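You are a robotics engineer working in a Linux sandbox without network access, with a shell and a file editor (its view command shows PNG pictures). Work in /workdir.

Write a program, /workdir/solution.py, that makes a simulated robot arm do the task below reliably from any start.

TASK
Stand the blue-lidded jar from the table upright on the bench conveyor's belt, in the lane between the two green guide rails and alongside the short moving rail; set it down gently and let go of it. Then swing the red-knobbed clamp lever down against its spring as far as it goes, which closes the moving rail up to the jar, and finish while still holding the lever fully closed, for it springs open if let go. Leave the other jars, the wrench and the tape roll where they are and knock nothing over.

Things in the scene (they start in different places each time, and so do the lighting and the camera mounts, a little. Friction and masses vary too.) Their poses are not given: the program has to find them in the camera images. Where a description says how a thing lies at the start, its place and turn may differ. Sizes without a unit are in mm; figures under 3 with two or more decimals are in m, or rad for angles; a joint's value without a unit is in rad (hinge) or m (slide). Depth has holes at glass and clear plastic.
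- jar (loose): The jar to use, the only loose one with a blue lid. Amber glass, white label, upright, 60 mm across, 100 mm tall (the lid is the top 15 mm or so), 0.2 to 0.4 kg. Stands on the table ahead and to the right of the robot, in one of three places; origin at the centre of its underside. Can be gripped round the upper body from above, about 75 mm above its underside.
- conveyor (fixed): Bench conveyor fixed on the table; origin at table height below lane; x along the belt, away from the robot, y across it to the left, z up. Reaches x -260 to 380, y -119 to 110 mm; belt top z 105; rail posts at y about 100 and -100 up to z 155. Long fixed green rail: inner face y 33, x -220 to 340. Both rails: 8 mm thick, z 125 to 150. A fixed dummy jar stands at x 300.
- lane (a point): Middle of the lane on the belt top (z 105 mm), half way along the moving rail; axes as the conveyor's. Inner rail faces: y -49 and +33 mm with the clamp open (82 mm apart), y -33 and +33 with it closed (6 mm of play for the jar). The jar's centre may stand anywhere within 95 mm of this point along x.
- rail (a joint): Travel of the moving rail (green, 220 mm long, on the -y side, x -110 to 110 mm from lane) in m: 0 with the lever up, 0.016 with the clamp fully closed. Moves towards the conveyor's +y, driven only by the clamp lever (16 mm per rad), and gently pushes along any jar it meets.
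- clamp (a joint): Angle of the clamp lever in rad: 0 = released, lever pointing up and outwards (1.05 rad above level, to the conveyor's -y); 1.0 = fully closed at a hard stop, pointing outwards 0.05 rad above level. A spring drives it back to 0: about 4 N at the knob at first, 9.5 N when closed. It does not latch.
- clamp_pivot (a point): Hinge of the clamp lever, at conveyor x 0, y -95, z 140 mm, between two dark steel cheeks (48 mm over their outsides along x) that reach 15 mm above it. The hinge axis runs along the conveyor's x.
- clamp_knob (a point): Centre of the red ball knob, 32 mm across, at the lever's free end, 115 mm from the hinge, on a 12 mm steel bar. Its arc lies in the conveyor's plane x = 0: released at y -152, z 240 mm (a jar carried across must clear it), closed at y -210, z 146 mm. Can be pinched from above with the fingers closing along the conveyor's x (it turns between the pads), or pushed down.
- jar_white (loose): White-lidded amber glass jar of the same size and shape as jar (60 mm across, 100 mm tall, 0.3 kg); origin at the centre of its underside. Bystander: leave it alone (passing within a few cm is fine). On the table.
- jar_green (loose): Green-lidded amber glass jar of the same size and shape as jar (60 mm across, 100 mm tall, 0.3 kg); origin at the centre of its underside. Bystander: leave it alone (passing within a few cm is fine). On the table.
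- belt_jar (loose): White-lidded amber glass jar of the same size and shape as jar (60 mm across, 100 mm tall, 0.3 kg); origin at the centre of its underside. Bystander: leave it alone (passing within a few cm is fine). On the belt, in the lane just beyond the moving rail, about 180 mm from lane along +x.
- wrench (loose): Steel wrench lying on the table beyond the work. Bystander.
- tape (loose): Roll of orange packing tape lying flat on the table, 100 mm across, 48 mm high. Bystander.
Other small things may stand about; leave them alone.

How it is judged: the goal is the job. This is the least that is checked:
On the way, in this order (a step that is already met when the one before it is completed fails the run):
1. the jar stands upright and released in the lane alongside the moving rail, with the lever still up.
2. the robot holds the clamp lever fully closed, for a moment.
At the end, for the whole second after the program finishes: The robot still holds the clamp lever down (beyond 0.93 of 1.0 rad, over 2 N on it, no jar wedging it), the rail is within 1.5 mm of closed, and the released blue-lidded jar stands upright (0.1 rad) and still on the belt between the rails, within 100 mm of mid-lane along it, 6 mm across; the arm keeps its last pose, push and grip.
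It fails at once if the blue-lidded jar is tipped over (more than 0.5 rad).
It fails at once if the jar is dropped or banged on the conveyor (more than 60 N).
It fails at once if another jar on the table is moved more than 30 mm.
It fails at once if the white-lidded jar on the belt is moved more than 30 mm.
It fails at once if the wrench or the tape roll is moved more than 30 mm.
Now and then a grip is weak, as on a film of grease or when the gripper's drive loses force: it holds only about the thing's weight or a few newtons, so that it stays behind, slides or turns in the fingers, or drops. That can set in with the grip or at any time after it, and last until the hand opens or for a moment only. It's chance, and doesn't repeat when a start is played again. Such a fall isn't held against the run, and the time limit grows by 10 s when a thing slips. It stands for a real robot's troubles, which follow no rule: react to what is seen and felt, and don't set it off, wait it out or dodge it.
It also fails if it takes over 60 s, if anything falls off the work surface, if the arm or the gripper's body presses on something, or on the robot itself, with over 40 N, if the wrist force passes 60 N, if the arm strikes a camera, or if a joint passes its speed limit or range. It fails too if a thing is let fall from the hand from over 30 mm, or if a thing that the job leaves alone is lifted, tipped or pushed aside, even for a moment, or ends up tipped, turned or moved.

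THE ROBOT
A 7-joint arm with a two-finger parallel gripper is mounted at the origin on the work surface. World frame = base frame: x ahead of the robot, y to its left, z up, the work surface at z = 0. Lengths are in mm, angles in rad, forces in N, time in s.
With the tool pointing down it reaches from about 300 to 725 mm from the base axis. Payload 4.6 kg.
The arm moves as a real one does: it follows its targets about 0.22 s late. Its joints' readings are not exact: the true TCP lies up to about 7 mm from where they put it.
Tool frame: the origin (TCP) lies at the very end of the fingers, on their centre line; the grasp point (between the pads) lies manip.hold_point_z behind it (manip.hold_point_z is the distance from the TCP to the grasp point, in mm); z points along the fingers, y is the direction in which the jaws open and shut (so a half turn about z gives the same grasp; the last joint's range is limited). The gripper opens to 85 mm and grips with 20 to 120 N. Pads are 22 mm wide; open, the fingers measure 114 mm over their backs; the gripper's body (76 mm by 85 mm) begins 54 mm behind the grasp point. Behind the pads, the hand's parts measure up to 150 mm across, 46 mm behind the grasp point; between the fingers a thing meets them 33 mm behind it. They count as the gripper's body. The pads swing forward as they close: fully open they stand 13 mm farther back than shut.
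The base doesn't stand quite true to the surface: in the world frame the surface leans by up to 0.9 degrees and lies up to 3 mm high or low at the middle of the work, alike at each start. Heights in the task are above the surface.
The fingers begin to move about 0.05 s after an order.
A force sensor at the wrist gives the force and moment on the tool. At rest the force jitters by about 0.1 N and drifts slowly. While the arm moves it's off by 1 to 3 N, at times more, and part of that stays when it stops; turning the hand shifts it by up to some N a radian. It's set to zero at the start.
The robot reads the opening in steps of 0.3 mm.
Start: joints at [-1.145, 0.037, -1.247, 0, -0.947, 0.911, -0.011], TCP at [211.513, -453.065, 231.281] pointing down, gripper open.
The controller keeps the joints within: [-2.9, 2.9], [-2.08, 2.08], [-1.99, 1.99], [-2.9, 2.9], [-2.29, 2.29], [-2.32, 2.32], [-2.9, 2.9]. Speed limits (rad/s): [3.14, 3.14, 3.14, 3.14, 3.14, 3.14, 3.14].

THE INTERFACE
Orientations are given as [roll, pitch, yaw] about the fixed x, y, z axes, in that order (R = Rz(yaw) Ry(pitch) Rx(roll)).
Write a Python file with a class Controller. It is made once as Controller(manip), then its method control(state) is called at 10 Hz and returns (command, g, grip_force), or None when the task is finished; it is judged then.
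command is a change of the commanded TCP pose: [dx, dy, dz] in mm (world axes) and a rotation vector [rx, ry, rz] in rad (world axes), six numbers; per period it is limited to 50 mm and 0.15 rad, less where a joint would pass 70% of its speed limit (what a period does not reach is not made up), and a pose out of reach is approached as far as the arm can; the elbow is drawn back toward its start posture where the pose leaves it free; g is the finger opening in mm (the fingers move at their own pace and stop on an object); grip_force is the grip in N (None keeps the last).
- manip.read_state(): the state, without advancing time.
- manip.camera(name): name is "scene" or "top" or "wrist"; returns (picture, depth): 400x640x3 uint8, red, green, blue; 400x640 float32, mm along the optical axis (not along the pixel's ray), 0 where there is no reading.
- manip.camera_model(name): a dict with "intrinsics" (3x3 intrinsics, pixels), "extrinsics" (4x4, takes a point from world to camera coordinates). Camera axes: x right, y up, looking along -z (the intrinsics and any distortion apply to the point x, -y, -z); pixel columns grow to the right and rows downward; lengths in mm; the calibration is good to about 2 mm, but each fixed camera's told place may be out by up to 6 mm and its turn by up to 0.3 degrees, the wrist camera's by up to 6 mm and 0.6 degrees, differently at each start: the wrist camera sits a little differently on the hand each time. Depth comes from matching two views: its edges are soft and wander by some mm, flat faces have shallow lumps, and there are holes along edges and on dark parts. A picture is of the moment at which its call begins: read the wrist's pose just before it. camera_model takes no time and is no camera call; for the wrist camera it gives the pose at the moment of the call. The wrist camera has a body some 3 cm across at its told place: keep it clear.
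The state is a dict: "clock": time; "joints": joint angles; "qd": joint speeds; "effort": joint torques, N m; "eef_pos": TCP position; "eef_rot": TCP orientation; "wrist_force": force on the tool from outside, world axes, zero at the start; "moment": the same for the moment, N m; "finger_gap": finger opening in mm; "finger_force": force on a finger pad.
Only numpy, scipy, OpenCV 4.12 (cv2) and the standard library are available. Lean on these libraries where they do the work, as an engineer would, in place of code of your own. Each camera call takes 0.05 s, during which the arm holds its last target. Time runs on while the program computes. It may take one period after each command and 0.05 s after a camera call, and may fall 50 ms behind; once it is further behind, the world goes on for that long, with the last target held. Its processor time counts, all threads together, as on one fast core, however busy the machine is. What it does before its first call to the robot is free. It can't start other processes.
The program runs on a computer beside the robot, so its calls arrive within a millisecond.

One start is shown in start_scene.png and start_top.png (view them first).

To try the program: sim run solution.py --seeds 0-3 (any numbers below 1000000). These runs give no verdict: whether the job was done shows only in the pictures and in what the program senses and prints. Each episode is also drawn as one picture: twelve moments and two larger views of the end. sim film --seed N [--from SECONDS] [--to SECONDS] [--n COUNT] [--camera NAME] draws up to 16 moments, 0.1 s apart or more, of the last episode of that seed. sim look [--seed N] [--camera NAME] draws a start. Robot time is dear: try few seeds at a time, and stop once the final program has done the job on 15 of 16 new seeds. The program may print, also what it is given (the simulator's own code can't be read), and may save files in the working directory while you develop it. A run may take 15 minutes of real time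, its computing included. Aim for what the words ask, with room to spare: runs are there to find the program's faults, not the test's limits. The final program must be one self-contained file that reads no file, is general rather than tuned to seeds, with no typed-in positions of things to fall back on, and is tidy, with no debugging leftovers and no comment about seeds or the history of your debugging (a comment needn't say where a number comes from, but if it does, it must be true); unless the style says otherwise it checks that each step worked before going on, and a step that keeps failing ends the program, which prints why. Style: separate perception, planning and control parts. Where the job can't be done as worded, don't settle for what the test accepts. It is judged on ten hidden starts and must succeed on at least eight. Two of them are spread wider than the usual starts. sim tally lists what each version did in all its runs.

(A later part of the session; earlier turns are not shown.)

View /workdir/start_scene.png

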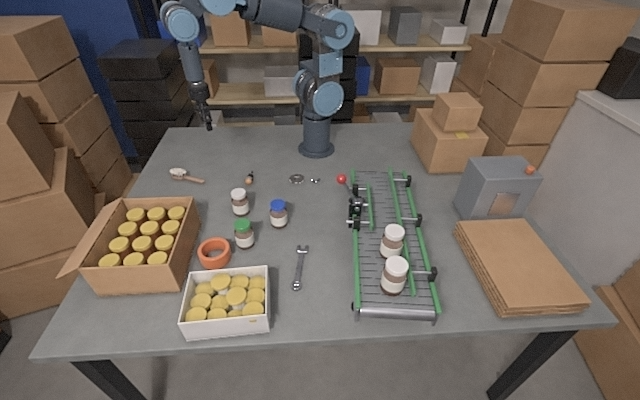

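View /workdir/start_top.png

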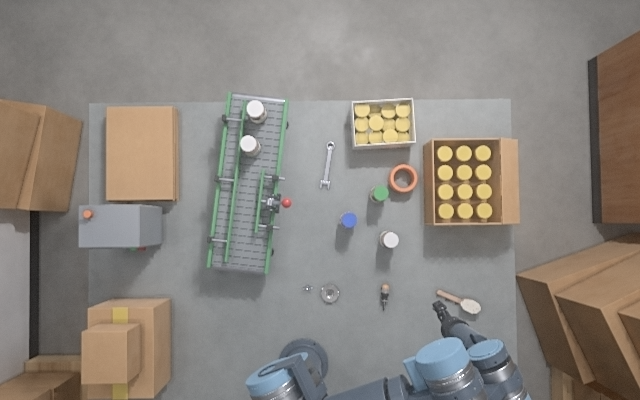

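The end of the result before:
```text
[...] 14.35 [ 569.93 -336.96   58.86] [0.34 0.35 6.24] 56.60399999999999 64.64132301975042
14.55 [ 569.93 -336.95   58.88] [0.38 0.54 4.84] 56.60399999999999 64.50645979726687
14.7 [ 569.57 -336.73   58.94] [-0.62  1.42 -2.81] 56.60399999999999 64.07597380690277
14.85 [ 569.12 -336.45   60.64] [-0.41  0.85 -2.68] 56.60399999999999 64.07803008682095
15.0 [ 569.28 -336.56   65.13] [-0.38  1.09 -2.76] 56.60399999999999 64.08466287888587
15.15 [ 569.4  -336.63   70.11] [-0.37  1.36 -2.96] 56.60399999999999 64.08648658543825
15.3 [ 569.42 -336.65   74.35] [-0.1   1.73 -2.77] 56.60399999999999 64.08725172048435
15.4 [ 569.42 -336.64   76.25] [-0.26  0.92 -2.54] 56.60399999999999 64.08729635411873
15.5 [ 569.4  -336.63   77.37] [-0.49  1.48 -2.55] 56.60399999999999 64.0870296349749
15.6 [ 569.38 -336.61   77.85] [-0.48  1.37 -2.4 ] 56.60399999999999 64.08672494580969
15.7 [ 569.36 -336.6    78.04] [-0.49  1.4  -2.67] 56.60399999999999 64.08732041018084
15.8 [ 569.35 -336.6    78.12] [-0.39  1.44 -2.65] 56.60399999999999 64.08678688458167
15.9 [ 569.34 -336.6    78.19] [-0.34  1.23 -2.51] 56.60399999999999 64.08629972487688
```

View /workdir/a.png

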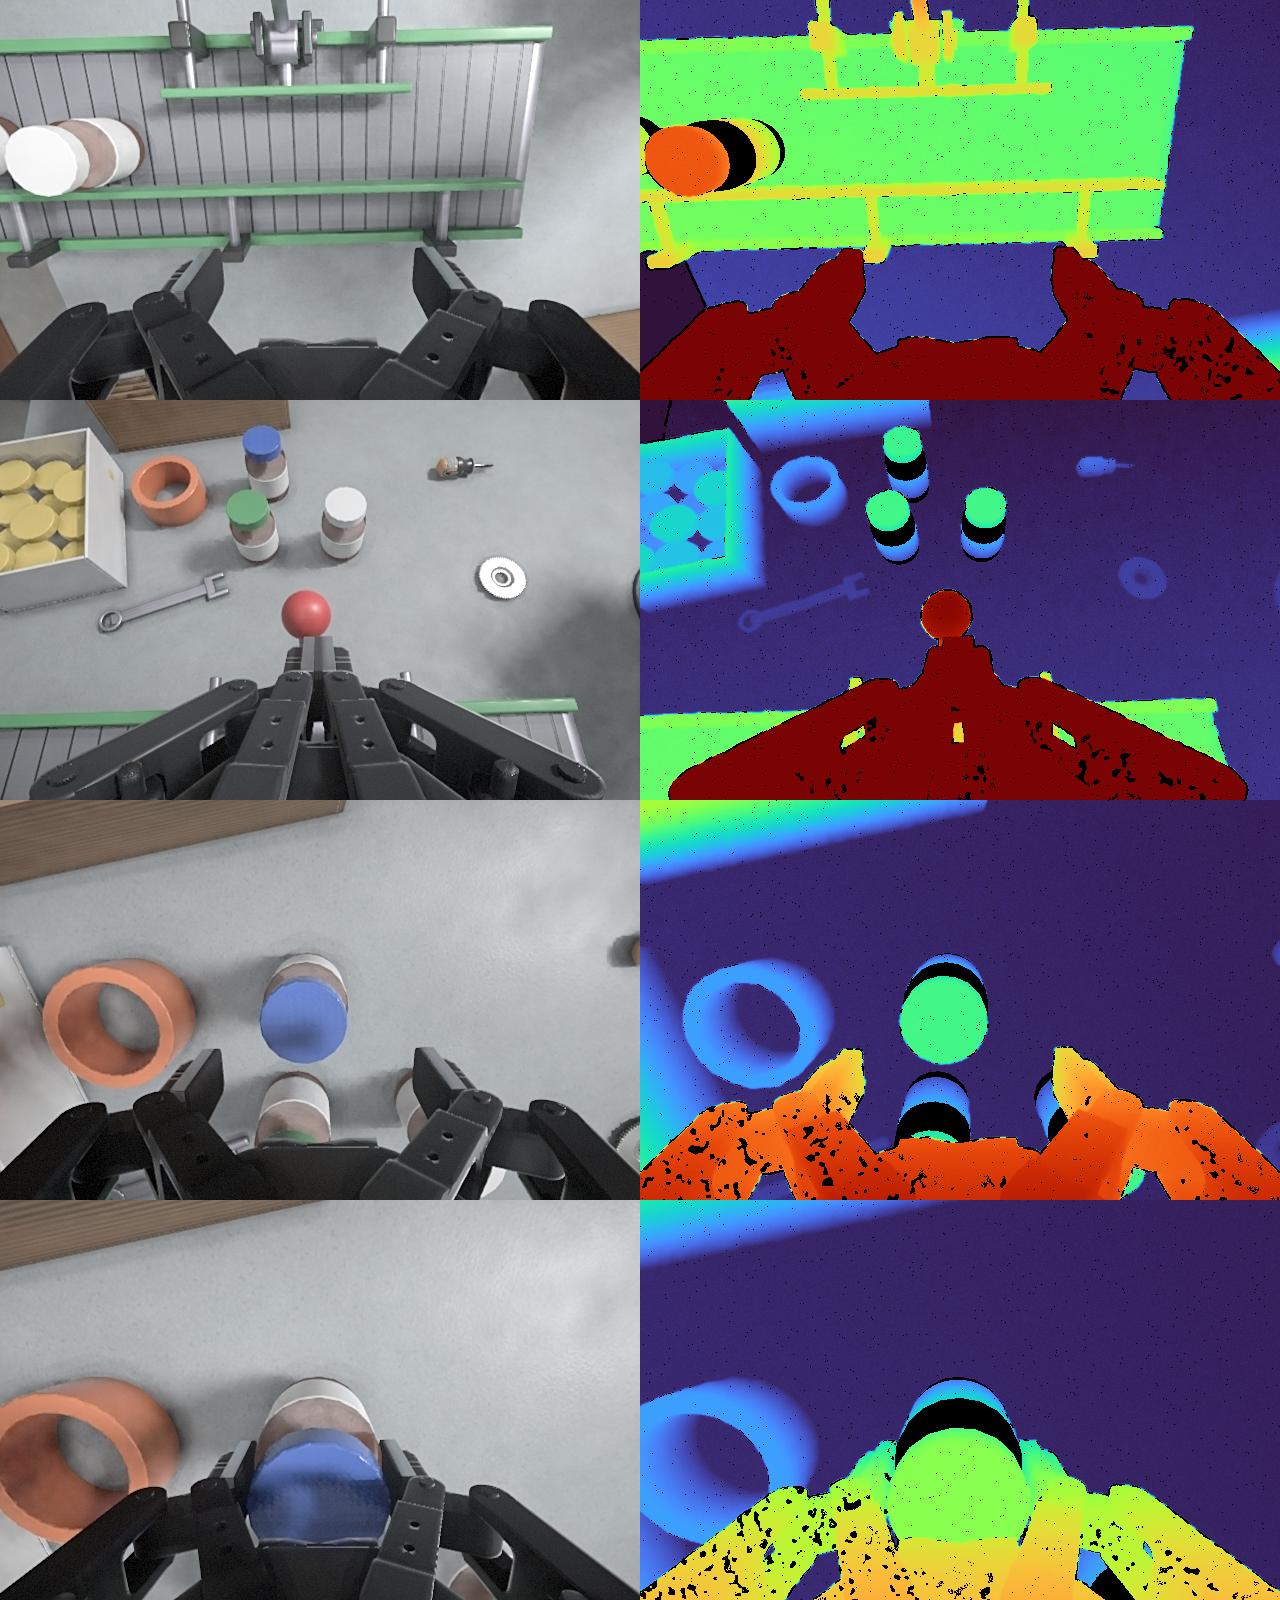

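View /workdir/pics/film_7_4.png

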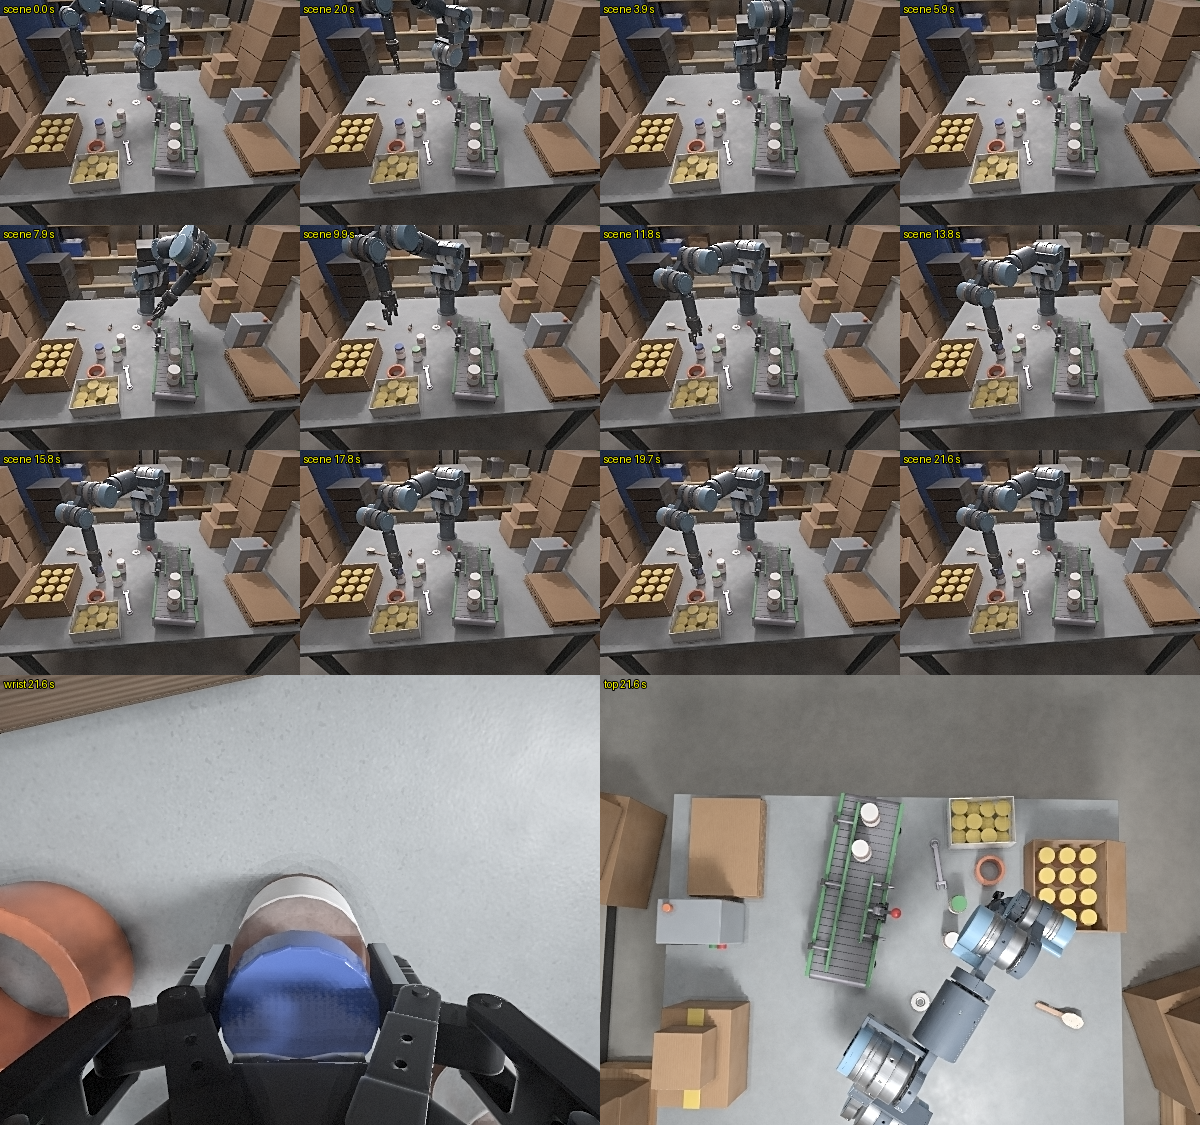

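```bash
cd /workdir; cat > solution.py <<'E'
"""Stand the blue-lidded jar in the conveyor's lane, then hold the clamp lever shut.

The top camera gives the rough layout and the wrist camera the exact places.
The jar is carried over clear, flat ground and set down by touch; the lever is
pushed along its arc with the shut fingertips until its hard stop is felt.
Lengths are in mm, angles in rad, forces in N.
"""
from dataclasses import dataclass

import cv2
import numpy as np
from scipy import ndimage, sparse
from scipy.sparse.csgraph import dijkstra
from scipy.spatial.transform import Rotation

PERIOD = 0.1
WATCHED_PERIOD = 0.15           # a period with a camera call in it
UP = np.array([0.0, 0.0, 1.0])

JAR_HEIGHT = 100.0
JAR_RADIUS = 30.0
GRIP_HEIGHT = 75.0

# The conveyor, in its own frame.
BELT_Z = 105.0
RAIL_TOP_Z = 150.0
FIXED_RAIL_Y = 37.0             # centre lines of the rails, clamp open
MOVING_RAIL_Y = -53.0
HINGE = np.array([0.0, -95.0, 140.0])
LEVER_LENGTH = 115.0
LEVER_RISE = 1.05               # elevation of the released lever
KNOB_RADIUS = 16.0

# The hand.
OPEN = 85.0
GRIP_FORCE = 60.0
PAD_HALF_WIDTH = 11.0
OPEN_PAD_END_Z = -17.0          # tool z at which an open pad's side ends in the depth image


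class StepFailed(Exception):
    """A step of the job cannot be completed."""


def knob_in_conveyor(angle):
    rise = LEVER_RISE - angle
    return HINGE + LEVER_LENGTH * np.array([0.0, -np.cos(rise), np.sin(rise)])


@dataclass
class Conveyor:
    origin: np.ndarray
    yaw: float

    @property
    def rot(self):
        return Rotation.from_euler("z", self.yaw)

    def to_world(self, points):
        return self.rot.apply(points) + self.origin

    def to_local(self, points):
        return (points - self.origin) @ self.rot.as_matrix()

    @classmethod
    def from_knob(cls, knob, yaw):
        return cls(knob - Rotation.from_euler("z", yaw).apply(knob_in_conveyor(0.0)), yaw)


@dataclass
class Lid:
    centre: np.ndarray          # of its top face
    tilt: float
    width: float


# ---------------------------------------------------------------- perception

BLUE = (114, 10, 70)            # OpenCV hue, its tolerance, least saturation
RED = (0, 7, 85)
GREEN = (65, 20, 45)


class View:
    """One picture, with a world ray and a world point (NaN without depth) per pixel."""

    def __init__(self, manip, name, mount_error=(0.0, 0.0, 0.0), stride=1):
        state = manip.read_state()
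        model = manip.camera_model(name)
        picture, depth = manip.camera(name)
        self.tcp = np.array(state["eef_pos"])
        self.tool = Rotation.from_euler("xyz", state["eef_rot"])
        k, pose = model["intrinsics"], np.linalg.inv(model["extrinsics"])
        right = (np.arange(0, depth.shape[1], stride) - k[0, 2]) / k[0, 0]
        down = (np.arange(0, depth.shape[0], stride) - k[1, 2]) / k[1, 1]
        depth = depth[::stride, ::stride]
        self.eye = pose[:3, 3] - self.tool.apply(mount_error)
        self.rays = (right[None, :, None] * pose[:3, 0]
                     - (down[:, None, None] * pose[:3, 1] + pose[:3, 2]))
        self.valid = depth > 0
        self.points = self.eye + self.rays * np.where(self.valid, depth, np.nan)[..., None]
        self.hsv = cv2.cvtColor(np.ascontiguousarray(picture[::stride, ::stride]), cv2.COLOR_RGB2HSV)

    def mask(self, colour):
        hue, tolerance, saturation = colour
        off = np.abs((self.hsv[..., 0].astype(np.int16) - hue + 90) % 180 - 90)
        return (off <= tolerance) & (self.hsv[..., 1] >= saturation) & (self.hsv[..., 2] >= 45)

    def blobs(self, colour, least=12):
        """Masks of the patches of a colour that have at least so many depth readings."""
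        count, labels, stats, _ = cv2.connectedComponentsWithStats(self.mask(colour).astype(np.uint8))
        masks = (labels == i for i in range(1, count) if stats[i, cv2.CC_STAT_AREA] >= least)
        return [m for m in masks if np.count_nonzero(m & self.valid) >= least]

    def cloud(self, mask=True):
        return self.points[mask & self.valid]

    def on_plane(self, points, anchor, normal):
        """Slides points along their rays onto a plane, which removes their depth noise."""
        rays = points - self.eye
        return self.eye + rays * ((anchor - self.eye) @ normal / (rays @ normal))[:, None]


def fit_level_plane(points, bands):
    """The roughly level plane that most points lie on: (a point, the normal, the inliers)."""
    anchor, normal = np.median(points, axis=0), UP
    for band in bands:
        inliers = points[np.abs((points - anchor) @ normal) < band]
        if len(inliers) < 6:
            break
        anchor = inliers.mean(axis=0)
        normal = np.linalg.eigh(np.cov(inliers.T))[1][:, 0]
        normal = normal if normal[2] > 0 else -normal
    return anchor, normal, inliers


def measure_mount_error(view, gap):
    """How far the open pads appear from where they are, in the tool frame, or None."""
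    points = view.tool.inv().apply(view.cloud() - view.tcp)
    points = points[(points[:, 2] > -45) & (points[:, 2] < 5) & (np.abs(points[:, :2]) < 70).all(axis=1)]
    errors = []
    for side in (1, -1):
        x, y, z = (points[points[:, 1] * side > 0] * [1, side, 1]).T
        if len(z) < 200:
            return None
        tip = np.percentile(z, 98)
        middle = (z < tip - 8) & (z > tip - 28)
        face, edge = np.percentile(y[middle], 20), np.percentile(x[middle], 85)
        for _ in range(3):
            face = np.median(y[middle & (x < edge - 5) & (x > edge - 17) & (y < face + 3)])
            flank = (y > face + 2) & (y < face + 6)
            edge = np.median(x[middle & flank])
        flank &= (np.abs(x - edge) < 1.5) & (z > tip - 28)
        if not flank.any():
            return None
        errors.append([edge - PAD_HALF_WIDTH, side * (face - gap / 2),
                       np.percentile(z[flank], 98) - OPEN_PAD_END_Z])
    error = np.mean(errors, axis=0)
    return error if np.abs(error).max() < 11 else None


def find_lids(view):
    """Every blue, roughly level disc of a lid's size."""
    lids = []
    for blob in view.blobs(BLUE, least=30):
        points = view.cloud(blob)
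        band = max(2.0, 0.007 * np.linalg.norm(points[0] - view.eye))
        anchor, normal, top = fit_level_plane(points, (band + 3, band, band))
        if len(top) < 25:
            continue
        tilt = np.arccos(min(normal[2], 1.0))
        if band > 4:                                # too far away for the slope to mean much
            normal = UP
        elif tilt > 0.6:
            continue
        rim = view.on_plane(top, anchor, normal)[:, :2]
        centre, radius = cv2.minEnclosingCircle(rim.astype(np.float32))
        height = anchor[2] - (centre - anchor[:2]) @ normal[:2] / normal[2]
        if 19 < radius < 40:
            lids.append(Lid(np.array([*centre, height]), tilt, 2 * radius))
    return lids


def nearest_lid(view, place, within):
    lids = [lid for lid in find_lids(view) if np.linalg.norm(lid.centre - place) < within]
    return min(lids, key=lambda lid: np.linalg.norm(lid.centre - place), default=None)


def find_table(view):
    """The work surface as (a point, the normal)."""
    points = view.cloud()[::7]
    return fit_level_plane(points[np.abs(points[:, 2]) < 30], (20, 10, 6, 6))[:2]


def find_jar_on_table(view, table):
    """The lid of the jar that stands on the table within reach, or None."""
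    anchor, normal = table
    lids = [lid for lid in find_lids(view)
            if abs((lid.centre - anchor) @ normal - JAR_HEIGHT) < 18
            and 230 < np.hypot(*lid.centre[:2]) < 900]
    return min(lids, key=lambda lid: abs(lid.width - 2 * JAR_RADIUS), default=None)


def find_conveyor(view):
    """Rough conveyor pose from the red knob and the run of the green rails, or None."""
    green = view.cloud(view.mask(GREEN))
    green = green[(green[:, 2] > BELT_Z - 25) & (green[:, 2] < RAIL_TOP_Z + 25), :2]

    def green_near(point, radius):
        return green[np.linalg.norm(green - point[:2], axis=1) < radius]

    knobs = [np.median(view.cloud(blob), axis=0) - 0.7 * KNOB_RADIUS * UP for blob in view.blobs(RED, least=8)]
    knobs = [k for k in knobs if abs(k[2] - knob_in_conveyor(0.0)[2]) < 35 and len(green_near(k, 250)) > 100]
    if not knobs:
        return None
    knob = max(knobs, key=lambda k: len(green_near(k, 250)))
    rails = green_near(knob, 450) - knob[:2]

    def sharpness(yaw):
        counts = np.histogram(rails @ [-np.sin(yaw), np.cos(yaw)], bins=160, range=(0, 320))[0]
        return np.sum(ndimage.gaussian_filter1d(counts.astype(float), 1.5) ** 2)

    return Conveyor.from_knob(knob, max(np.arange(-0.9, 0.9, 0.01), key=sharpness))


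def refine_conveyor(view, rough):
    """Exact conveyor pose from a close view of the belt and both rails, or None."""
    x, y, z = rough.to_local(view.cloud()).T
    belt = (np.abs(x) < 60) & (np.abs(y + 8) < 20) & (np.abs(z - BELT_Z) < 28)
    if belt.sum() < 200:
        return None
    lift = np.median(z[belt]) - BELT_Z
    top = rough.to_world([0.0, 0.0, RAIL_TOP_Z + lift])
    green = view.cloud(view.mask(GREEN))
    x, y, _ = rough.to_local(view.on_plane(green[np.abs(green[:, 2] - top[2]) < 7], top, UP)).T
    moving = (np.abs(y - MOVING_RAIL_Y) < 30) & (np.abs(x) < 150)
    fixed = (np.abs(y - FIXED_RAIL_Y) < 30) & (np.abs(x) < 150)
    if min(moving.sum(), fixed.sum()) < 300:
        return None
    both = moving | fixed
    slope, y_moving, y_fixed = np.linalg.lstsq(np.c_[x, moving, fixed][both], y[both], rcond=None)[0]
    ends = np.percentile(x[moving], [0.5, 99.5])
    if abs(y_fixed - y_moving - (FIXED_RAIL_Y - MOVING_RAIL_Y)) > 6 or ends[1] - ends[0] < 195:
        return None
    across = (y_moving - MOVING_RAIL_Y + y_fixed - FIXED_RAIL_Y) / 2 + slope * ends.mean()
    return Conveyor(rough.to_world([ends.mean(), across, lift]), rough.yaw + np.arctan(slope))


def find_knob(view, expected):
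    """Centre of the knob in a close view, or None: bearing from its outline, range from depth."""
    blobs = [b for b in view.blobs(RED, least=150)
             if np.linalg.norm(np.median(view.cloud(b), axis=0) - expected) < 40]
    if not blobs:
        return None
    blob = max(blobs, key=np.count_nonzero)
    facing = Rotation.align_vectors([UP], [view.rays[blob].mean(axis=0)])[0]
    rays = facing.apply(view.rays[blob])
    centre, _ = cv2.minEnclosingCircle((1000 * rays[:, :2] / rays[:, 2:]).astype(np.float32))
    bearing = facing.inv().apply([*centre, 1000.0])
    bearing /= np.linalg.norm(bearing)
    offsets = view.cloud(blob) - view.eye
    aside = np.linalg.norm(np.cross(offsets, bearing), axis=1)
    cap = aside < 0.75 * KNOB_RADIUS
    if not cap.any():
        return None
    return view.eye + bearing * np.median(offsets[cap] @ bearing + np.sqrt(KNOB_RADIUS ** 2 - aside[cap] ** 2))


def find_obstacles(view, table, lid):
    """(x, y, height above the table) of what stands about, without the jar and the arm."""
    anchor, normal = table
    height = np.nan_to_num((view.points - anchor) @ normal).astype(np.float32)
    raised = view.valid & (cv2.medianBlur(height, 3) > 8) & (height < 280)
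    points = np.c_[view.points[raised][:, :2], height[raised]]
    jar = np.linalg.norm(points[:, :2] - lid.centre[:2], axis=1) < JAR_RADIUS + 14
    hand = (np.linalg.norm(points[:, :2] - view.tcp[:2], axis=1) < 120) & (points[:, 2] > 150)
    return points[~jar & ~hand]


# ------------------------------------------------------------------ planning

TRAVEL_Z = 300.0                # TCP height at which the empty hand clears the knob
CARRY_CLEARANCE = 50.0          # under the jar: more than it can slide while still held
ENTRY_X = -160.0                # the jar crosses the conveyor's edge short of the moving rail
STAGING_Y = -175.0
LANE_Y = -7.0
PUSH_TILT = 0.7                 # lean of the hand at the start of the lever's swing


def hand_down(yaw):
    return Rotation.from_euler("xyz", [np.pi, 0.0, yaw])


def lane_rotation(conveyor):
    """Hand down, jaws along the belt, camera on the lever's side."""
    return hand_down(conveyor.yaw - np.pi / 2)


def progress(duration, ramp=0.4, period=PERIOD):
    """Shares of a move done after each period, easing in and out of a steady speed."""
    speed = np.convolve(np.ones(max(1, int(np.ceil(duration / period)))),
                        np.hanning(int(round(ramp / period)) + 3)[1:-1])
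    return np.cumsum(speed) / speed.sum()


def trajectory(corners, start_rot, end_rot, speed, period=PERIOD, turn_rate=0.9):
    """One pose per period along a polyline."""
    corners = np.array(corners)
    along = np.r_[0.0, np.cumsum(np.linalg.norm(np.diff(corners, axis=0), axis=1) + 1e-9)]
    turn = (end_rot * start_rot.inv()).as_rotvec()
    shares = progress(max(along[-1] / speed, np.linalg.norm(turn) / turn_rate), period=period)
    places = np.column_stack([np.interp(shares * along[-1], along, axis) for axis in corners.T])
    return [(place, Rotation.from_rotvec(share * turn) * start_rot) for place, share in zip(places, shares)]


class TableMap:
    """Heights of what stands on the table, for choosing grasps and routes."""

    CELL = 8.0
    CORNER = np.array([100.0, -700.0])
    SHAPE = (105, 140)

    def __init__(self, obstacles):
        cells = self.cell(obstacles[:, :2])
        inside = np.all((cells > 0) & (cells < np.array(self.SHAPE) - 1), axis=1)
        self.obstacles = obstacles[inside]
        heights = np.zeros(self.SHAPE, np.float32)
        np.maximum.at(heights, tuple(cells[inside].T), self.obstacles[:, 2])
        self.under_jar = self.grown(heights, JAR_RADIUS + 12)
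        # The fingers reach about 45 mm from the jar's axis; higher up, hand and camera reach 85 mm.
        self.to_clear = np.maximum(self.grown(heights, 56), self.grown(heights, 112) - 130)

    def cell(self, xy):
        return np.clip(np.rint((xy - self.CORNER) / self.CELL).astype(int), 0, np.array(self.SHAPE) - 1)

    def grown(self, heights, radius):
        size = 2 * int(round(radius / self.CELL)) + 1
        return cv2.dilate(heights, cv2.getStructuringElement(cv2.MORPH_ELLIPSE, (size, size)))

    def is_clear(self, xy):
        return self.under_jar[tuple(self.cell(xy))] == 0

    def grasp_rotation(self, xy, preferred_yaw):
        """The hand's turn nearest the preferred one that keeps the open fingers off the neighbours."""
        tall = self.obstacles[self.obstacles[:, 2] > 45, :2] - xy
        bearing = np.arctan2(xy[1], xy[0])

        def merit(yaw):
            local = np.abs(tall @ Rotation.from_euler("z", yaw).as_matrix()[:2, :2])
            room = np.linalg.norm(np.maximum(local - [18, 65], 0), axis=1).min(initial=30.0)
            return room - 4 * abs(yaw - preferred_yaw)

        yaws = preferred_yaw + np.arange(-1.6, 2.5, 0.1)
        return hand_down(max(yaws[np.abs(yaws - bearing) < 2.4], key=merit))

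    def route(self, start, goal):
        """Places for the jar's underside between two points of the table, round things rather than over."""
        index = np.arange(np.prod(self.SHAPE)).reshape(self.SHAPE)
        xy = np.indices(self.SHAPE).reshape(2, -1).T * self.CELL + self.CORNER
        reach = np.linalg.norm(xy, axis=1)
        cost = 1 + ndimage.gaussian_filter(1.5 * (self.to_clear > 0) + self.to_clear / 12, 1.5).ravel()
        cost += 0.2 * (np.maximum(320 - reach, 0) + np.maximum(reach - 715, 0))
        a = np.tile(index[1:-1, 1:-1].ravel(), 4)
        b = a + np.repeat([1, self.SHAPE[1] - 1, self.SHAPE[1], self.SHAPE[1] + 1], len(a) // 4)
        weights = (cost[a] + cost[b]) * np.linalg.norm(xy[a] - xy[b], axis=1)
        graph = sparse.csr_matrix((weights, (a, b)), shape=(index.size, index.size))
        onward = dijkstra(graph, directed=False, indices=index[tuple(self.cell(goal[:2]))],
                          return_predecessors=True)[1]
        nodes = [index[tuple(self.cell(start[:2]))]]
        while onward[nodes[-1]] >= 0:
            nodes.append(onward[nodes[-1]])
        path = np.vstack([start[:2], ndimage.gaussian_filter1d(xy[nodes], 2, axis=0, mode="nearest")[1:-1], goal[:2]])
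        needed = self.to_clear[tuple(self.cell(path).T)].astype(float)
        needed = ndimage.uniform_filter1d(ndimage.maximum_filter1d(needed, 7), 7)
        return np.c_[path, np.linspace(start[2], goal[2], len(path)) + needed + CARRY_CLEARANCE]


def carry_plan(table_map, conveyor, underside, tcp, rot):
    """Hand poses that take the gripped jar to above the middle of the lane."""
    height = RAIL_TOP_Z + 12
    entry, goal = conveyor.to_world([[ENTRY_X, LANE_Y, height], [0.0, LANE_Y, height]])
    if on_conveyor(conveyor, underside):
        corners = [np.r_[underside[:2], goal[2]]]
        if conveyor.to_local(underside)[1] < LANE_Y - 10:
            corners.append(entry)
        legs = [([underside, *corners, goal], 130.0)]
    else:
        staging = conveyor.to_world([ENTRY_X, STAGING_Y, 0.0])
        route = table_map.route(underside, staging)
        raised = np.r_[staging[:2], max(goal[2], route[-1, 2])]
        legs = [([underside, route[0]], 100.0), (route, 170.0), ([route[-1], raised, entry, goal], 150.0)]
    poses = []
    for number, (corners, speed) in enumerate(legs):
        end_rot = rot if number == 0 else lane_rotation(conveyor)
        poses += trajectory(np.array(corners) + (tcp - underside), rot, end_rot, speed, WATCHED_PERIOD)
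        rot = end_rot
    return poses


def on_conveyor(conveyor, underside):
    return conveyor.to_local(underside)[2] > BELT_Z / 2


def over_free_belt(conveyor, place):
    x, y, _ = conveyor.to_local(place)
    return -215 < x < 80 and (-50 if x < -148 else -15) < y < -1


def stands_in_lane(conveyor, lid):
    x, y, z = conveyor.to_local(lid.centre)
    return abs(x) < 75 and -22 < y < 6 and abs(z - BELT_Z - JAR_HEIGHT) < 7 and lid.tilt < 0.1


def push_pose(conveyor, angle, standoff=0.0):
    """Hand pose with the shut fingertips on the knob at a lever angle.

    The hand turns with the lever, so that it pushes nearly along the arc, and
    ends upright. The rest of the knob's turn rolls across the fingertips.
    """
    lean = PUSH_TILT * max(1.0 - angle, 0.0)
    rot = Rotation.from_rotvec(conveyor.rot.apply([-lean, 0.0, 0.0])) * lane_rotation(conveyor)
    rolled = KNOB_RADIUS * (1.0 - PUSH_TILT) * (angle - 0.5)
    return conveyor.to_world(knob_in_conveyor(angle)) + rot.apply([rolled, 0.0, -KNOB_RADIUS - standoff]), rot


# ------------------------------------------------------------------- control

JAR_TRIES = 5
LEVER_TRIES = 3
BUMP_FORCE = 25.0               # ends a move that should meet nothing
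TOUCH_FORCE = 2.0
STOP_FORCE = 15.0               # well above the closed lever's spring


class Arm:
    """Keeps track of the commanded pose. Motions are generators of one command per period."""

    def __init__(self, state):
        self.state = state
        self.opening = OPEN
        self.adopt_measured_pose()

    def adopt_measured_pose(self):
        self.pos = self.measured
        self.rot = Rotation.from_euler("xyz", self.state["eef_rot"])

    @property
    def measured(self):
        return np.array(self.state["eef_pos"])

    @property
    def force(self):
        return np.array(self.state["wrist_force"])

    def command(self, pos, rot):
        change = np.r_[pos - self.pos, (rot * self.rot.inv()).as_rotvec()]
        self.pos, self.rot = np.array(pos), rot
        return change, self.opening, GRIP_FORCE

    def wait(self, periods):
        for _ in range(periods):
            yield self.command(self.pos, self.rot)

    def settle(self):
        for _ in range(8):
            yield from self.wait(1)
            if np.abs(self.state["qd"]).max() < 0.015 and np.linalg.norm(self.measured - self.pos) < 1.0:
                return

    def move(self, corners, rot, speed):
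        """Moves through free space and comes to rest at the last corner."""
        for _ in range(3):
            unloaded = self.force
            for pose in trajectory([self.pos, *corners], self.rot, rot, speed):
                yield self.command(*pose)
                if min(np.linalg.norm(self.force - unloaded), np.linalg.norm(self.force)) > BUMP_FORCE:
                    yield self.command(self.measured, self.rot)
                    raise StepFailed("the hand ran into something")
            yield from self.settle()
            if np.linalg.norm(self.measured - self.pos) < 2.5:
                return
            self.adopt_measured_pose()
            corners = corners[-1:]
        raise StepFailed(f"the arm cannot reach {np.round(corners[-1])}")

    def travel(self, goal, rot):
        """Moves the empty hand to a pose, over everything on the table."""
        height = max(TRAVEL_Z, goal[2])
        yield from self.move([np.r_[self.pos[:2], height], np.r_[goal[:2], height], goal], rot, 340.0)

    def set_fingers(self, opening):
        self.opening = opening
        yield from self.wait(2)
        for _ in range(12):
            gap = self.state["finger_gap"]
            yield from self.wait(1)
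            if abs(self.state["finger_gap"] - gap) < 0.5:
                return


class Controller:
    def __init__(self, manip):
        self.manip = manip
        self.arm = Arm(manip.read_state())
        self.home = (self.arm.pos, self.arm.rot)
        self.mount_error = np.zeros(3)
        self.conveyor = None
        self.table_map = None
        self.job = self.run()

    def control(self, state):
        self.arm.state = state
        try:
            return next(self.job, None)
        except StepFailed as failure:
            print(f"Stopped: {failure}.")
            return None

    def look(self, stride=1):
        return View(self.manip, "wrist", self.mount_error, stride)

    def observe(self, measure, failure=None):
        """Repeats a measurement until it gives a result; `failure` makes having none fatal."""
        for _ in range(3):
            result = measure()
            if result is not None:
                return result
            yield from self.arm.wait(1)
        if failure:
            raise StepFailed(failure)
        return None

    def run(self):
        lid = yield from self.survey()
        lid = yield from self.place_jar(lid)
        yield from self.close_clamp(lid)
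        print("The jar stands in the lane and the lever is held against its stop.")

    def survey(self):
        """Calibrates the wrist camera, locates the conveyor and maps the table. Ends above the jar."""
        arm = self.arm
        self.mount_error = yield from self.observe(
            lambda: measure_mount_error(self.look(), arm.state["finger_gap"]),
            "the wrist camera does not show the finger pads")
        rough, sighted, obstacles = yield from self.observe(
            lambda: self.read_layout("top") or self.read_layout("scene"),
            "the fixed cameras do not show both the conveyor and the blue-lidded jar")
        yield from arm.travel(rough.to_world([0.0, 15.0, TRAVEL_Z]), lane_rotation(rough))
        self.conveyor = yield from self.observe(lambda: refine_conveyor(self.look(), rough),
                                                "the open lane cannot be made out")
        yield from arm.travel(*self.inspection_pose(sighted.centre, TableMap(obstacles)))
        lid = yield from self.observe(lambda: nearest_lid(self.look(), sighted.centre, 50),
                                      "the jar is not where the fixed camera showed it")
        self.table_map = TableMap(obstacles + np.r_[(lid.centre - sighted.centre)[:2], 0.0])
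        return lid

    def read_layout(self, camera):
        view = View(self.manip, camera)
        table = find_table(view)
        conveyor, lid = find_conveyor(view), find_jar_on_table(view, table)
        if conveyor is None or lid is None:
            return None
        return conveyor, lid, find_obstacles(view, table, lid)

    def inspection_pose(self, top, table_map):
        """The pose just above a lid from which it is measured and gripped."""
        if on_conveyor(self.conveyor, top - JAR_HEIGHT * UP):
            return top + 35 * UP, lane_rotation(self.conveyor)
        return top + 35 * UP, table_map.grasp_rotation(top[:2], self.conveyor.yaw - np.pi / 2)

    # The jar

    def place_jar(self, lid):
        """Brings the jar into the lane, gripping it anew wherever a slip has left it."""
        for _ in range(JAR_TRIES):
            unloaded = yield from self.reach_for(lid)
            yield from self.arm.set_fingers(0.0)
            if self.jar_between_fingers():
                ground = yield from self.carry(lid)
                if ground is not None:
                    yield from self.set_down(ground, unloaded)
            yield from self.arm.set_fingers(OPEN)
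            lid = yield from self.find_jar_again()
            if stands_in_lane(self.conveyor, lid):
                return lid
            print("The jar is not in the lane yet.")
        raise StepFailed(f"the jar did not reach the lane in {JAR_TRIES} tries")

    def reach_for(self, lid):
        """Lowers the open hand round the jar; returns the empty hand's force reading."""
        arm = self.arm
        above, rot = self.inspection_pose(lid.centre, self.table_map)
        if (rot * arm.rot.inv()).magnitude() > 0.25 or np.linalg.norm((above - arm.pos)[:2]) > 25:
            yield from arm.move([np.r_[above[:2], max(above[2], arm.pos[2])], above], rot, 200.0)
            lid.centre = (nearest_lid(self.look(), lid.centre, 25) or lid).centre
        depth = JAR_HEIGHT - GRIP_HEIGHT + self.manip.hold_point_z
        yield from arm.move([lid.centre + 18 * UP, lid.centre - depth * UP], rot, 110.0)
        return arm.force

    def jar_between_fingers(self):
        return 40 < self.arm.state["finger_gap"] < 70

    def held_lid(self):
        """The lid as seen in the hand, its centre given from the TCP, or None."""
        view = self.look(stride=2)
        lid = nearest_lid(view, view.tcp + 25 * UP, 55)
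        return lid and Lid(lid.centre - view.tcp, lid.tilt, lid.width)

    def carry(self, lid):
        """Carries the jar to the lane or, once it slips, to the first place where it can stand.

        Returns the height of the ground there, or None if the jar fell out of the hand.
        """
        arm, conveyor = self.arm, self.conveyor
        underside = lid.centre - JAR_HEIGHT * UP
        belt = conveyor.origin[2] + BELT_Z
        seated = (lid.centre - arm.measured)[2]
        slipping = False
        for pose in carry_plan(self.table_map, conveyor, underside, arm.pos, arm.rot):
            yield arm.command(*pose)
            if not self.jar_between_fingers():
                print("The jar fell out of the hand.")
                return None
            held = self.held_lid()
            moved = held is not None and (seated - held.centre[2] > 6 or held.tilt > 0.15)
            if not slipping and (moved or arm.state["finger_force"] < GRIP_FORCE / 4):
                print("The grip is slipping: setting the jar down.")
                slipping = True
            if slipping and over_free_belt(conveyor, arm.pos):
                return belt
            if slipping and (self.table_map.is_clear(arm.pos[:2])
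                             or np.linalg.norm((arm.pos - underside)[:2]) < 5):
                return underside[2]
        yield from arm.wait(1)
        return belt

    def set_down(self, ground, unloaded):
        """Lowers the jar, ever slower, until the ground is felt or pushes it up between the pads."""
        arm = self.arm
        hang = GRIP_HEIGHT - self.manip.hold_point_z        # of its underside below the TCP
        longest = 0.0
        for _ in range(70):
            if not self.jar_between_fingers():
                print("The jar fell out of the hand.")
                return
            held = self.held_lid()
            if held:
                hang = JAR_HEIGHT - held.centre[2]
                longest = max(longest, hang)
            gap = arm.pos[2] - hang - ground
            load = (arm.force - unloaded)[2]
            if load > 5 * TOUCH_FORCE or (gap < 10 and (load > TOUCH_FORCE or longest - hang > 2.5)):
                yield arm.command(np.r_[arm.pos[:2], arm.measured[2]], arm.rot)
                yield from arm.wait(1)
                return
            if gap < -15:
                break
            yield arm.command(arm.pos - np.clip(0.45 * (gap - 3), 0.7, 18.0) * UP, arm.rot)
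        raise StepFailed("no ground was felt under the jar")

    def find_jar_again(self):
        """Withdraws the open hand and finds the standing jar, nearby or else with the fixed cameras."""
        arm = self.arm
        yield from arm.move([arm.pos + 80 * UP], arm.rot, 160.0)
        lid = yield from self.observe(lambda: nearest_lid(self.look(), arm.pos, 300))
        if lid:
            return lid
        last = arm.pos
        yield from arm.travel(*self.home)
        sighted = yield from self.observe(
            lambda: nearest_lid(View(self.manip, "top"), last, 500), "the jar is lost or no longer stands")
        yield from arm.travel(*self.inspection_pose(sighted.centre, self.table_map))
        return (yield from self.observe(lambda: nearest_lid(self.look(), sighted.centre, 50),
                                        "the jar no longer stands"))

    # The lever

    def close_clamp(self, lid):
        arm = self.arm
        expected = self.conveyor.to_world(knob_in_conveyor(0.0))
        ready, rot = push_pose(self.conveyor, 0.0, standoff=45.0)
        for _ in range(LEVER_TRIES):
            arm.opening = 0.0
            yield from arm.move([np.r_[arm.pos[:2], ready[2]], ready], rot, 200.0)
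            knob = yield from self.observe(lambda: find_knob(self.look(), expected),
                                           "the released lever's knob is not in sight")
            frame = Conveyor.from_knob(knob, self.conveyor.yaw)
            angle, trouble = yield from self.push_lever(frame)
            if trouble is None:
                return
            print(f"Letting the lever back up: {trouble}.")
            for share in progress(1.8):
                yield arm.command(*push_pose(frame, angle * (1 - share), standoff=12.0 * share))
        raise StepFailed(f"the lever did not close in {LEVER_TRIES} tries")

    def push_lever(self, frame):
        """Swings the lever onto its stop. Returns the angle commanded and what went wrong, or None."""
        arm = self.arm
        near, rot = push_pose(frame, 0.0, standoff=5.0)
        yield from arm.move([near], rot, 90.0)
        unloaded = arm.force
        for pose in trajectory([near, push_pose(frame, 0.0)[0]], rot, rot, 25.0):
            yield arm.command(*pose)
        for angle in 0.94 * progress(2.2, ramp=0.8):
            yield arm.command(*push_pose(frame, angle))
            if np.linalg.norm(arm.force - unloaded) > BUMP_FORCE:
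                return angle, "it is blocked"
        yield from arm.wait(2)
        while (arm.force - unloaded)[2] < STOP_FORCE:
            if angle > 1.12 or (arm.force - unloaded)[2] < TOUCH_FORCE:
                return angle, "its stop was not felt"
            angle += 0.003
            yield arm.command(*push_pose(frame, angle))
            if (arm.force - unloaded)[2] >= STOP_FORCE:
                yield from arm.wait(5)
        if angle < 0.96:
            return angle, "it stopped short"
        closed = frame.to_world(knob_in_conveyor(1.0))
        knob = yield from self.observe(lambda: find_knob(self.look(), closed))
        if knob is None or abs(knob[2] - closed[2]) > 7:
            return angle, "the knob is not seen at the end of its arc"
        return angle, None
E
cat > off.py <<'E'
from v import *
import solution as S,time
class M:
    def __init__(s,st,c): s.st,s.c=st,c
    def read_state(s): return s.st
    def camera_model(s,n): return s.c[0]
    def camera(s,n): return s.c[1:]
if __name__=='__main__':
  ims=[]
  for k in range(6):
    d=pickle.load(open(f'data/cap{k}.pkl','rb'));t=time.time()
    e=S.measure_mount_error(S.View(M(d['st'],d['wrist']),''),85.4);print(e)
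    for cam in('scene','top'):
        v=S.View(M(d['st'],d[cam]),'');tb=S.find_table(v);c=S.find_conveyor(v);l=S.find_jar_on_table(v,tb);print(cam,tb,c,l)
    m=S.TableMap(S.find_obstacles(v,tb,l));R=m.grasp_rotation(l.centre[:2],c.yaw-np.pi/2)
    pl=S.carry_plan(m,c,l.centre-[0,0,100],l.centre-[0,0,100],R);print(len(pl)*.15,R.as_euler('xyz')[2]-c.yaw+np.pi/2,time.time()-t)
    im=cv2.resize(cv2.applyColorMap(np.clip(m.to_clear*1.5,0,255).astype('u1'),cv2.COLORMAP_BONE),None,fx=4,fy=4,interpolation=0)
    for o in m.obstacles: im[int((o[0]-100)/2)+2,int((o[1]+700)/2)+2]=(0,255,0)
    for p,_ in pl: cv2.circle(im,(int((p[1]+700)/2)+2,int((p[0]-100)/2)+2),2,(0,int(np.clip(p[2]*1.5,0,255)),255),-1)
    print([int(p[2]) for p,_ in pl]);ims.append(im[::-1,::-1])
  cv2.imwrite('a.png',np.vstack([np.hstack(ims[:3]),np.hstack(ims[3:])]))
  sh,log=pickle.load(open('data/ex552.pkl','rb'))
  e=S.measure_mount_error(S.View(M(*sh['w0']),''),85.4);V=lambda k,s=1:S.View(M(*sh[k]),'',e,s)
  c=S.refine_conveyor(V('survey'),S.find_conveyor(S.View(M(*sh['top']),'')));print(e,c)
  k=c.to_world(S.knob_in_conveyor(0));print(k,S.find_knob(V('knob'),k))
  for k in('jar','pre','grip','lift','knob'):
    t=time.time();print(k,S.find_lids(V(k,2)),sh[k][0]['eef_pos'],time.time()-t)
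  L=c.to_local(V('survey').cloud());L=L[abs(L[:,0]+160)<25]
  print([(y,int(np.median(L[abs(L[:,1]-y)<2,2]))) for y in range(-100,0,5) if (abs(L[:,1]-y)<2).any()])
E
python3 off.py
```

View /workdir/a.png

```text
[-5.13 -0.04 -1.18]
scene (array([556.09, -88.61,  -0.72]), array([ 0.01, -0.02,  1.  ])) Conveyor(origin=array([544.11, 203.59,  -5.34]), yaw=np.float64(-0.15999999999999936)) Lid(centre=array([ 551.19, -290.6 ,   92.6 ]), tilt=np.float64(0.13615955862732163), width=60.60067367553711)
top (array([424.14, -43.12,   4.05]), array([ 0.  , -0.01,  1.  ])) Conveyor(origin=array([543.14, 205.04,   2.57]), yaw=np.float64(-0.15999999999999936)) Lid(centre=array([ 553.31, -297.66,   99.54]), tilt=np.float64(0.099266259191261), width=49.50804901123047)
7.6499999999999995 1.3322676295501878e-15 0.25936460494995117
[1, 7, 18, 31, 43, 54, 61, 62, 63, 62, 57, 52, 50, 50, 50, 50, 50, 51, 51, 51, 51, 51, 51, 52, 59, 71, 81, 82, 82, 85, 96, 114, 136, 158, 164, 164, 164, 164, 164, 164, 164, 164, 164, 164, 164, 164, 164, 164, 164, 164, 164]
[-0.4  -0.45 -4.61]
scene (array([ 532.42, -125.27,   -3.17]), array([ 0.  , -0.01,  1.  ])) Conveyor(origin=array([602.62, 212.3 ,  -7.79]), yaw=np.float64(0.04000000000000081)) Lid(centre=array([ 510.2 , -142.5 ,   94.11]), tilt=np.float64(0.13552157657523695), width=63.78324508666992)
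top (array([406.38, -54.6 ,   4.27]), array([ 0.01, -0.01,  1.  ])) Conveyor(origin=array([598.83, 208.65,  -1.77]), yaw=np.float64(0.030000000000000804)) Lid(centre=array([ 506.49, -148.95,  103.63]), tilt=np.float64(0.08355963926733245), width=50.459571838378906)
6.1499999999999995 1.3322676295501878e-15 0.21787714958190918
[5, 11, 22, 34, 45, 51, 53, 53, 53, 52, 52, 51, 51, 50, 60, 70, 79, 79, 79, 82, 92, 111, 132, 154, 160, 160, 160, 160, 160, 160, 160, 160, 160, 160, 160, 160, 160, 160, 160, 160, 160]
[-3.78  1.23 -3.65]
scene (array([ 562.63, -133.34,    5.97]), array([ 0.01, -0.01,  1.  ])) Conveyor(origin=array([567.15, 269.61,   4.24]), yaw=np.float64(-0.1999999999999994)) Lid(centre=array([ 678.58, -236.83,  102.05]), tilt=np.float64(0.02723734470464983), width=56.1328239440918)
top (array([419.24, -60.54,   0.29]), array([ 0.01, -0.01,  1.  ])) Conveyor(origin=array([566.12, 274.54,  -1.54]), yaw=np.float64(-0.1999999999999994)) Lid(centre=array([ 681.77, -234.92,   95.81]), tilt=np.float64(0.06650664412492983), width=50.7393684387207)
8.25 1.3322676295501878e-15 0.19526433944702148
[-2, 3, 14, 27, 39, 52, 63, 69, 71, 71, 70, 65, 60, 55, 54, 54, 54, 53, 50, 48, 47, 47, 47, 47, 47, 47, 47, 48, 57, 69, 76, 77, 77, 80, 91, 110, 131, 153, 160, 160, 160, 160, 160, 160, 160, 160, 160, 160, 160, 160, 160, 160, 160, 160, 160]
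[-3.   -4.86 -2.57]
scene (array([ 567.08, -134.27,   -4.48]), array([ 0.01, -0.01,  1.  ])) Conveyor(origin=array([582.66, 173.97,  -9.13]), yaw=np.float64(0.18000000000000094)) Lid(centre=array([ 512.8 , -172.27,   94.41]), tilt=np.float64(0.06647145292693946), width=58.3902473449707)
top (array([408.27, -34.12,   2.61]), array([ 0.01, -0.02,  1.  ])) Conveyor(origin=array([571.95, 184.51,   0.26]), yaw=np.float64(0.18000000000000094)) Lid(centre=array([ 499.12, -159.42,   99.  ]), tilt=np.float64(0.21398608858825555), width=49.5890998840332)
5.85 1.3322676295501878e-15 0.2256789207458496
[0, 6, 17, 30, 41, 47, 49, 49, 49, 49, 49, 49, 56, 67, 75, 76, 76, 79, 90, 108, 130, 152, 162, 162, 162, 162, 162, 162, 162, 162, 162, 162, 162, 162, 162, 162, 162, 162, 162]
[3.24 0.68 0.87]
scene (array([ 537.96, -128.24,    3.22]), array([ 0.01, -0.01,  1.  ])) Conveyor(origin=array([659.65, 172.87,  -0.42]), yaw=np.float64(-0.0799999999999993)) Lid(centre=array([ 408.49, -232.31,  101.16]), tilt=np.float64(0.1414911310332313), width=63.95243835449219)
top (array([408.34, -30.04,  -1.59]), array([ 0.01, -0.01,  1.  ])) Conveyor(origin=array([648.98, 180.81,  -4.  ]), yaw=np.float64(-0.0899999999999993)) Lid(centre=array([ 398.17, -231.18,   94.38]), tilt=np.float64(0.11019963165404982), width=50.21782302856445)
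6.75 1.3322676295501878e-15 0.23843932151794434
[-3, 2, 13, 26, 38, 49, 56, 57, 57, 57, 52, 47, 44, 44, 45, 45, 45, 45, 55, 63, 71, 71, 71, 74, 85, 104, 126, 147, 158, 158, 158, 158, 158, 158, 158, 158, 158, 158, 158, 158, 158, 158, 158, 158, 158]
[ 0.38 -0.69  3.39]
scene (array([555.23, -98.84,   5.2 ]), array([ 0.01, -0.01,  1.  ])) None Lid(centre=array([ 570.67, -328.07,  100.69]), tilt=np.float64(0.14910308557393095), width=55.20500946044922)
top (array([406.04, -38.67,  -3.18]), array([ 0.01, -0.01,  1.  ])) Conveyor(origin=array([577.92, 132.46,  -7.18]), yaw=np.float64(-0.16999999999999937)) Lid(centre=array([ 560.03, -330.11,   90.51]), tilt=np.float64(0.13562257652190457), width=49.110008239746094)
7.6499999999999995 1.3322676295501878e-15 0.19428086280822754
[-7, -1, 9, 21, 32, 38, 40, 40, 40, 40, 40, 40, 41, 41, 41, 41, 41, 41, 41, 41, 42, 42, 42, 42, 48, 59, 69, 70, 70, 73, 84, 102, 124, 146, 154, 154, 154, 154, 154, 154, 154, 154, 154, 154, 154, 154, 154, 154, 154, 154, 154]
[ 0.36 -0.68  3.38] Conveyor(origin=array([587.58, 131.86,   5.07]), yaw=np.float64(-0.1544381341431705))
[564.17 -18.55 244.82] [559.67 -19.76 242.92]
jar [Lid(centre=array([ 568.56, -335.18,  100.77]), tilt=np.float64(0.009786114549541602), width=51.91200637817383)] [ 560.49 -331.53  140.34] 0.00721287727355957
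pre [Lid(centre=array([ 567.79, -336.12,  100.65]), tilt=np.float64(0.011433426627344598), width=52.20965576171875)] [ 569.21 -336.73   58.01] 0.008702754974365234
grip [Lid(centre=array([ 569.91, -336.59,  100.69]), tilt=np.float64(0.011861615588167201), width=52.260128021240234)] [ 569.93 -336.96   58.86] 0.008126258850097656
lift [Lid(centre=array([ 569.32, -336.14,  119.95]), tilt=np.float64(0.010069329359706777), width=52.08586883544922)] [ 569.34 -336.6    78.19] 0.008215665817260742
knob [Lid(centre=array([ 574.7 , -326.39,   97.44]), tilt=np.float64(0.014378979248667963), width=54.149017333984375)] [558.37  15.79 284.06] 0.0048983097076416016
[(-100, 110), (-95, 109), (-90, 102), (-85, 102), (-80, 102), (-75, 102), (-70, 102), (-65, 102), (-60, 102), (-55, 102), (-50, 102), (-45, 103), (-40, 103), (-35, 103), (-30, 103), (-25, 103), (-20, 103), (-15, 103), (-10, 103), (-5, 103)]
```

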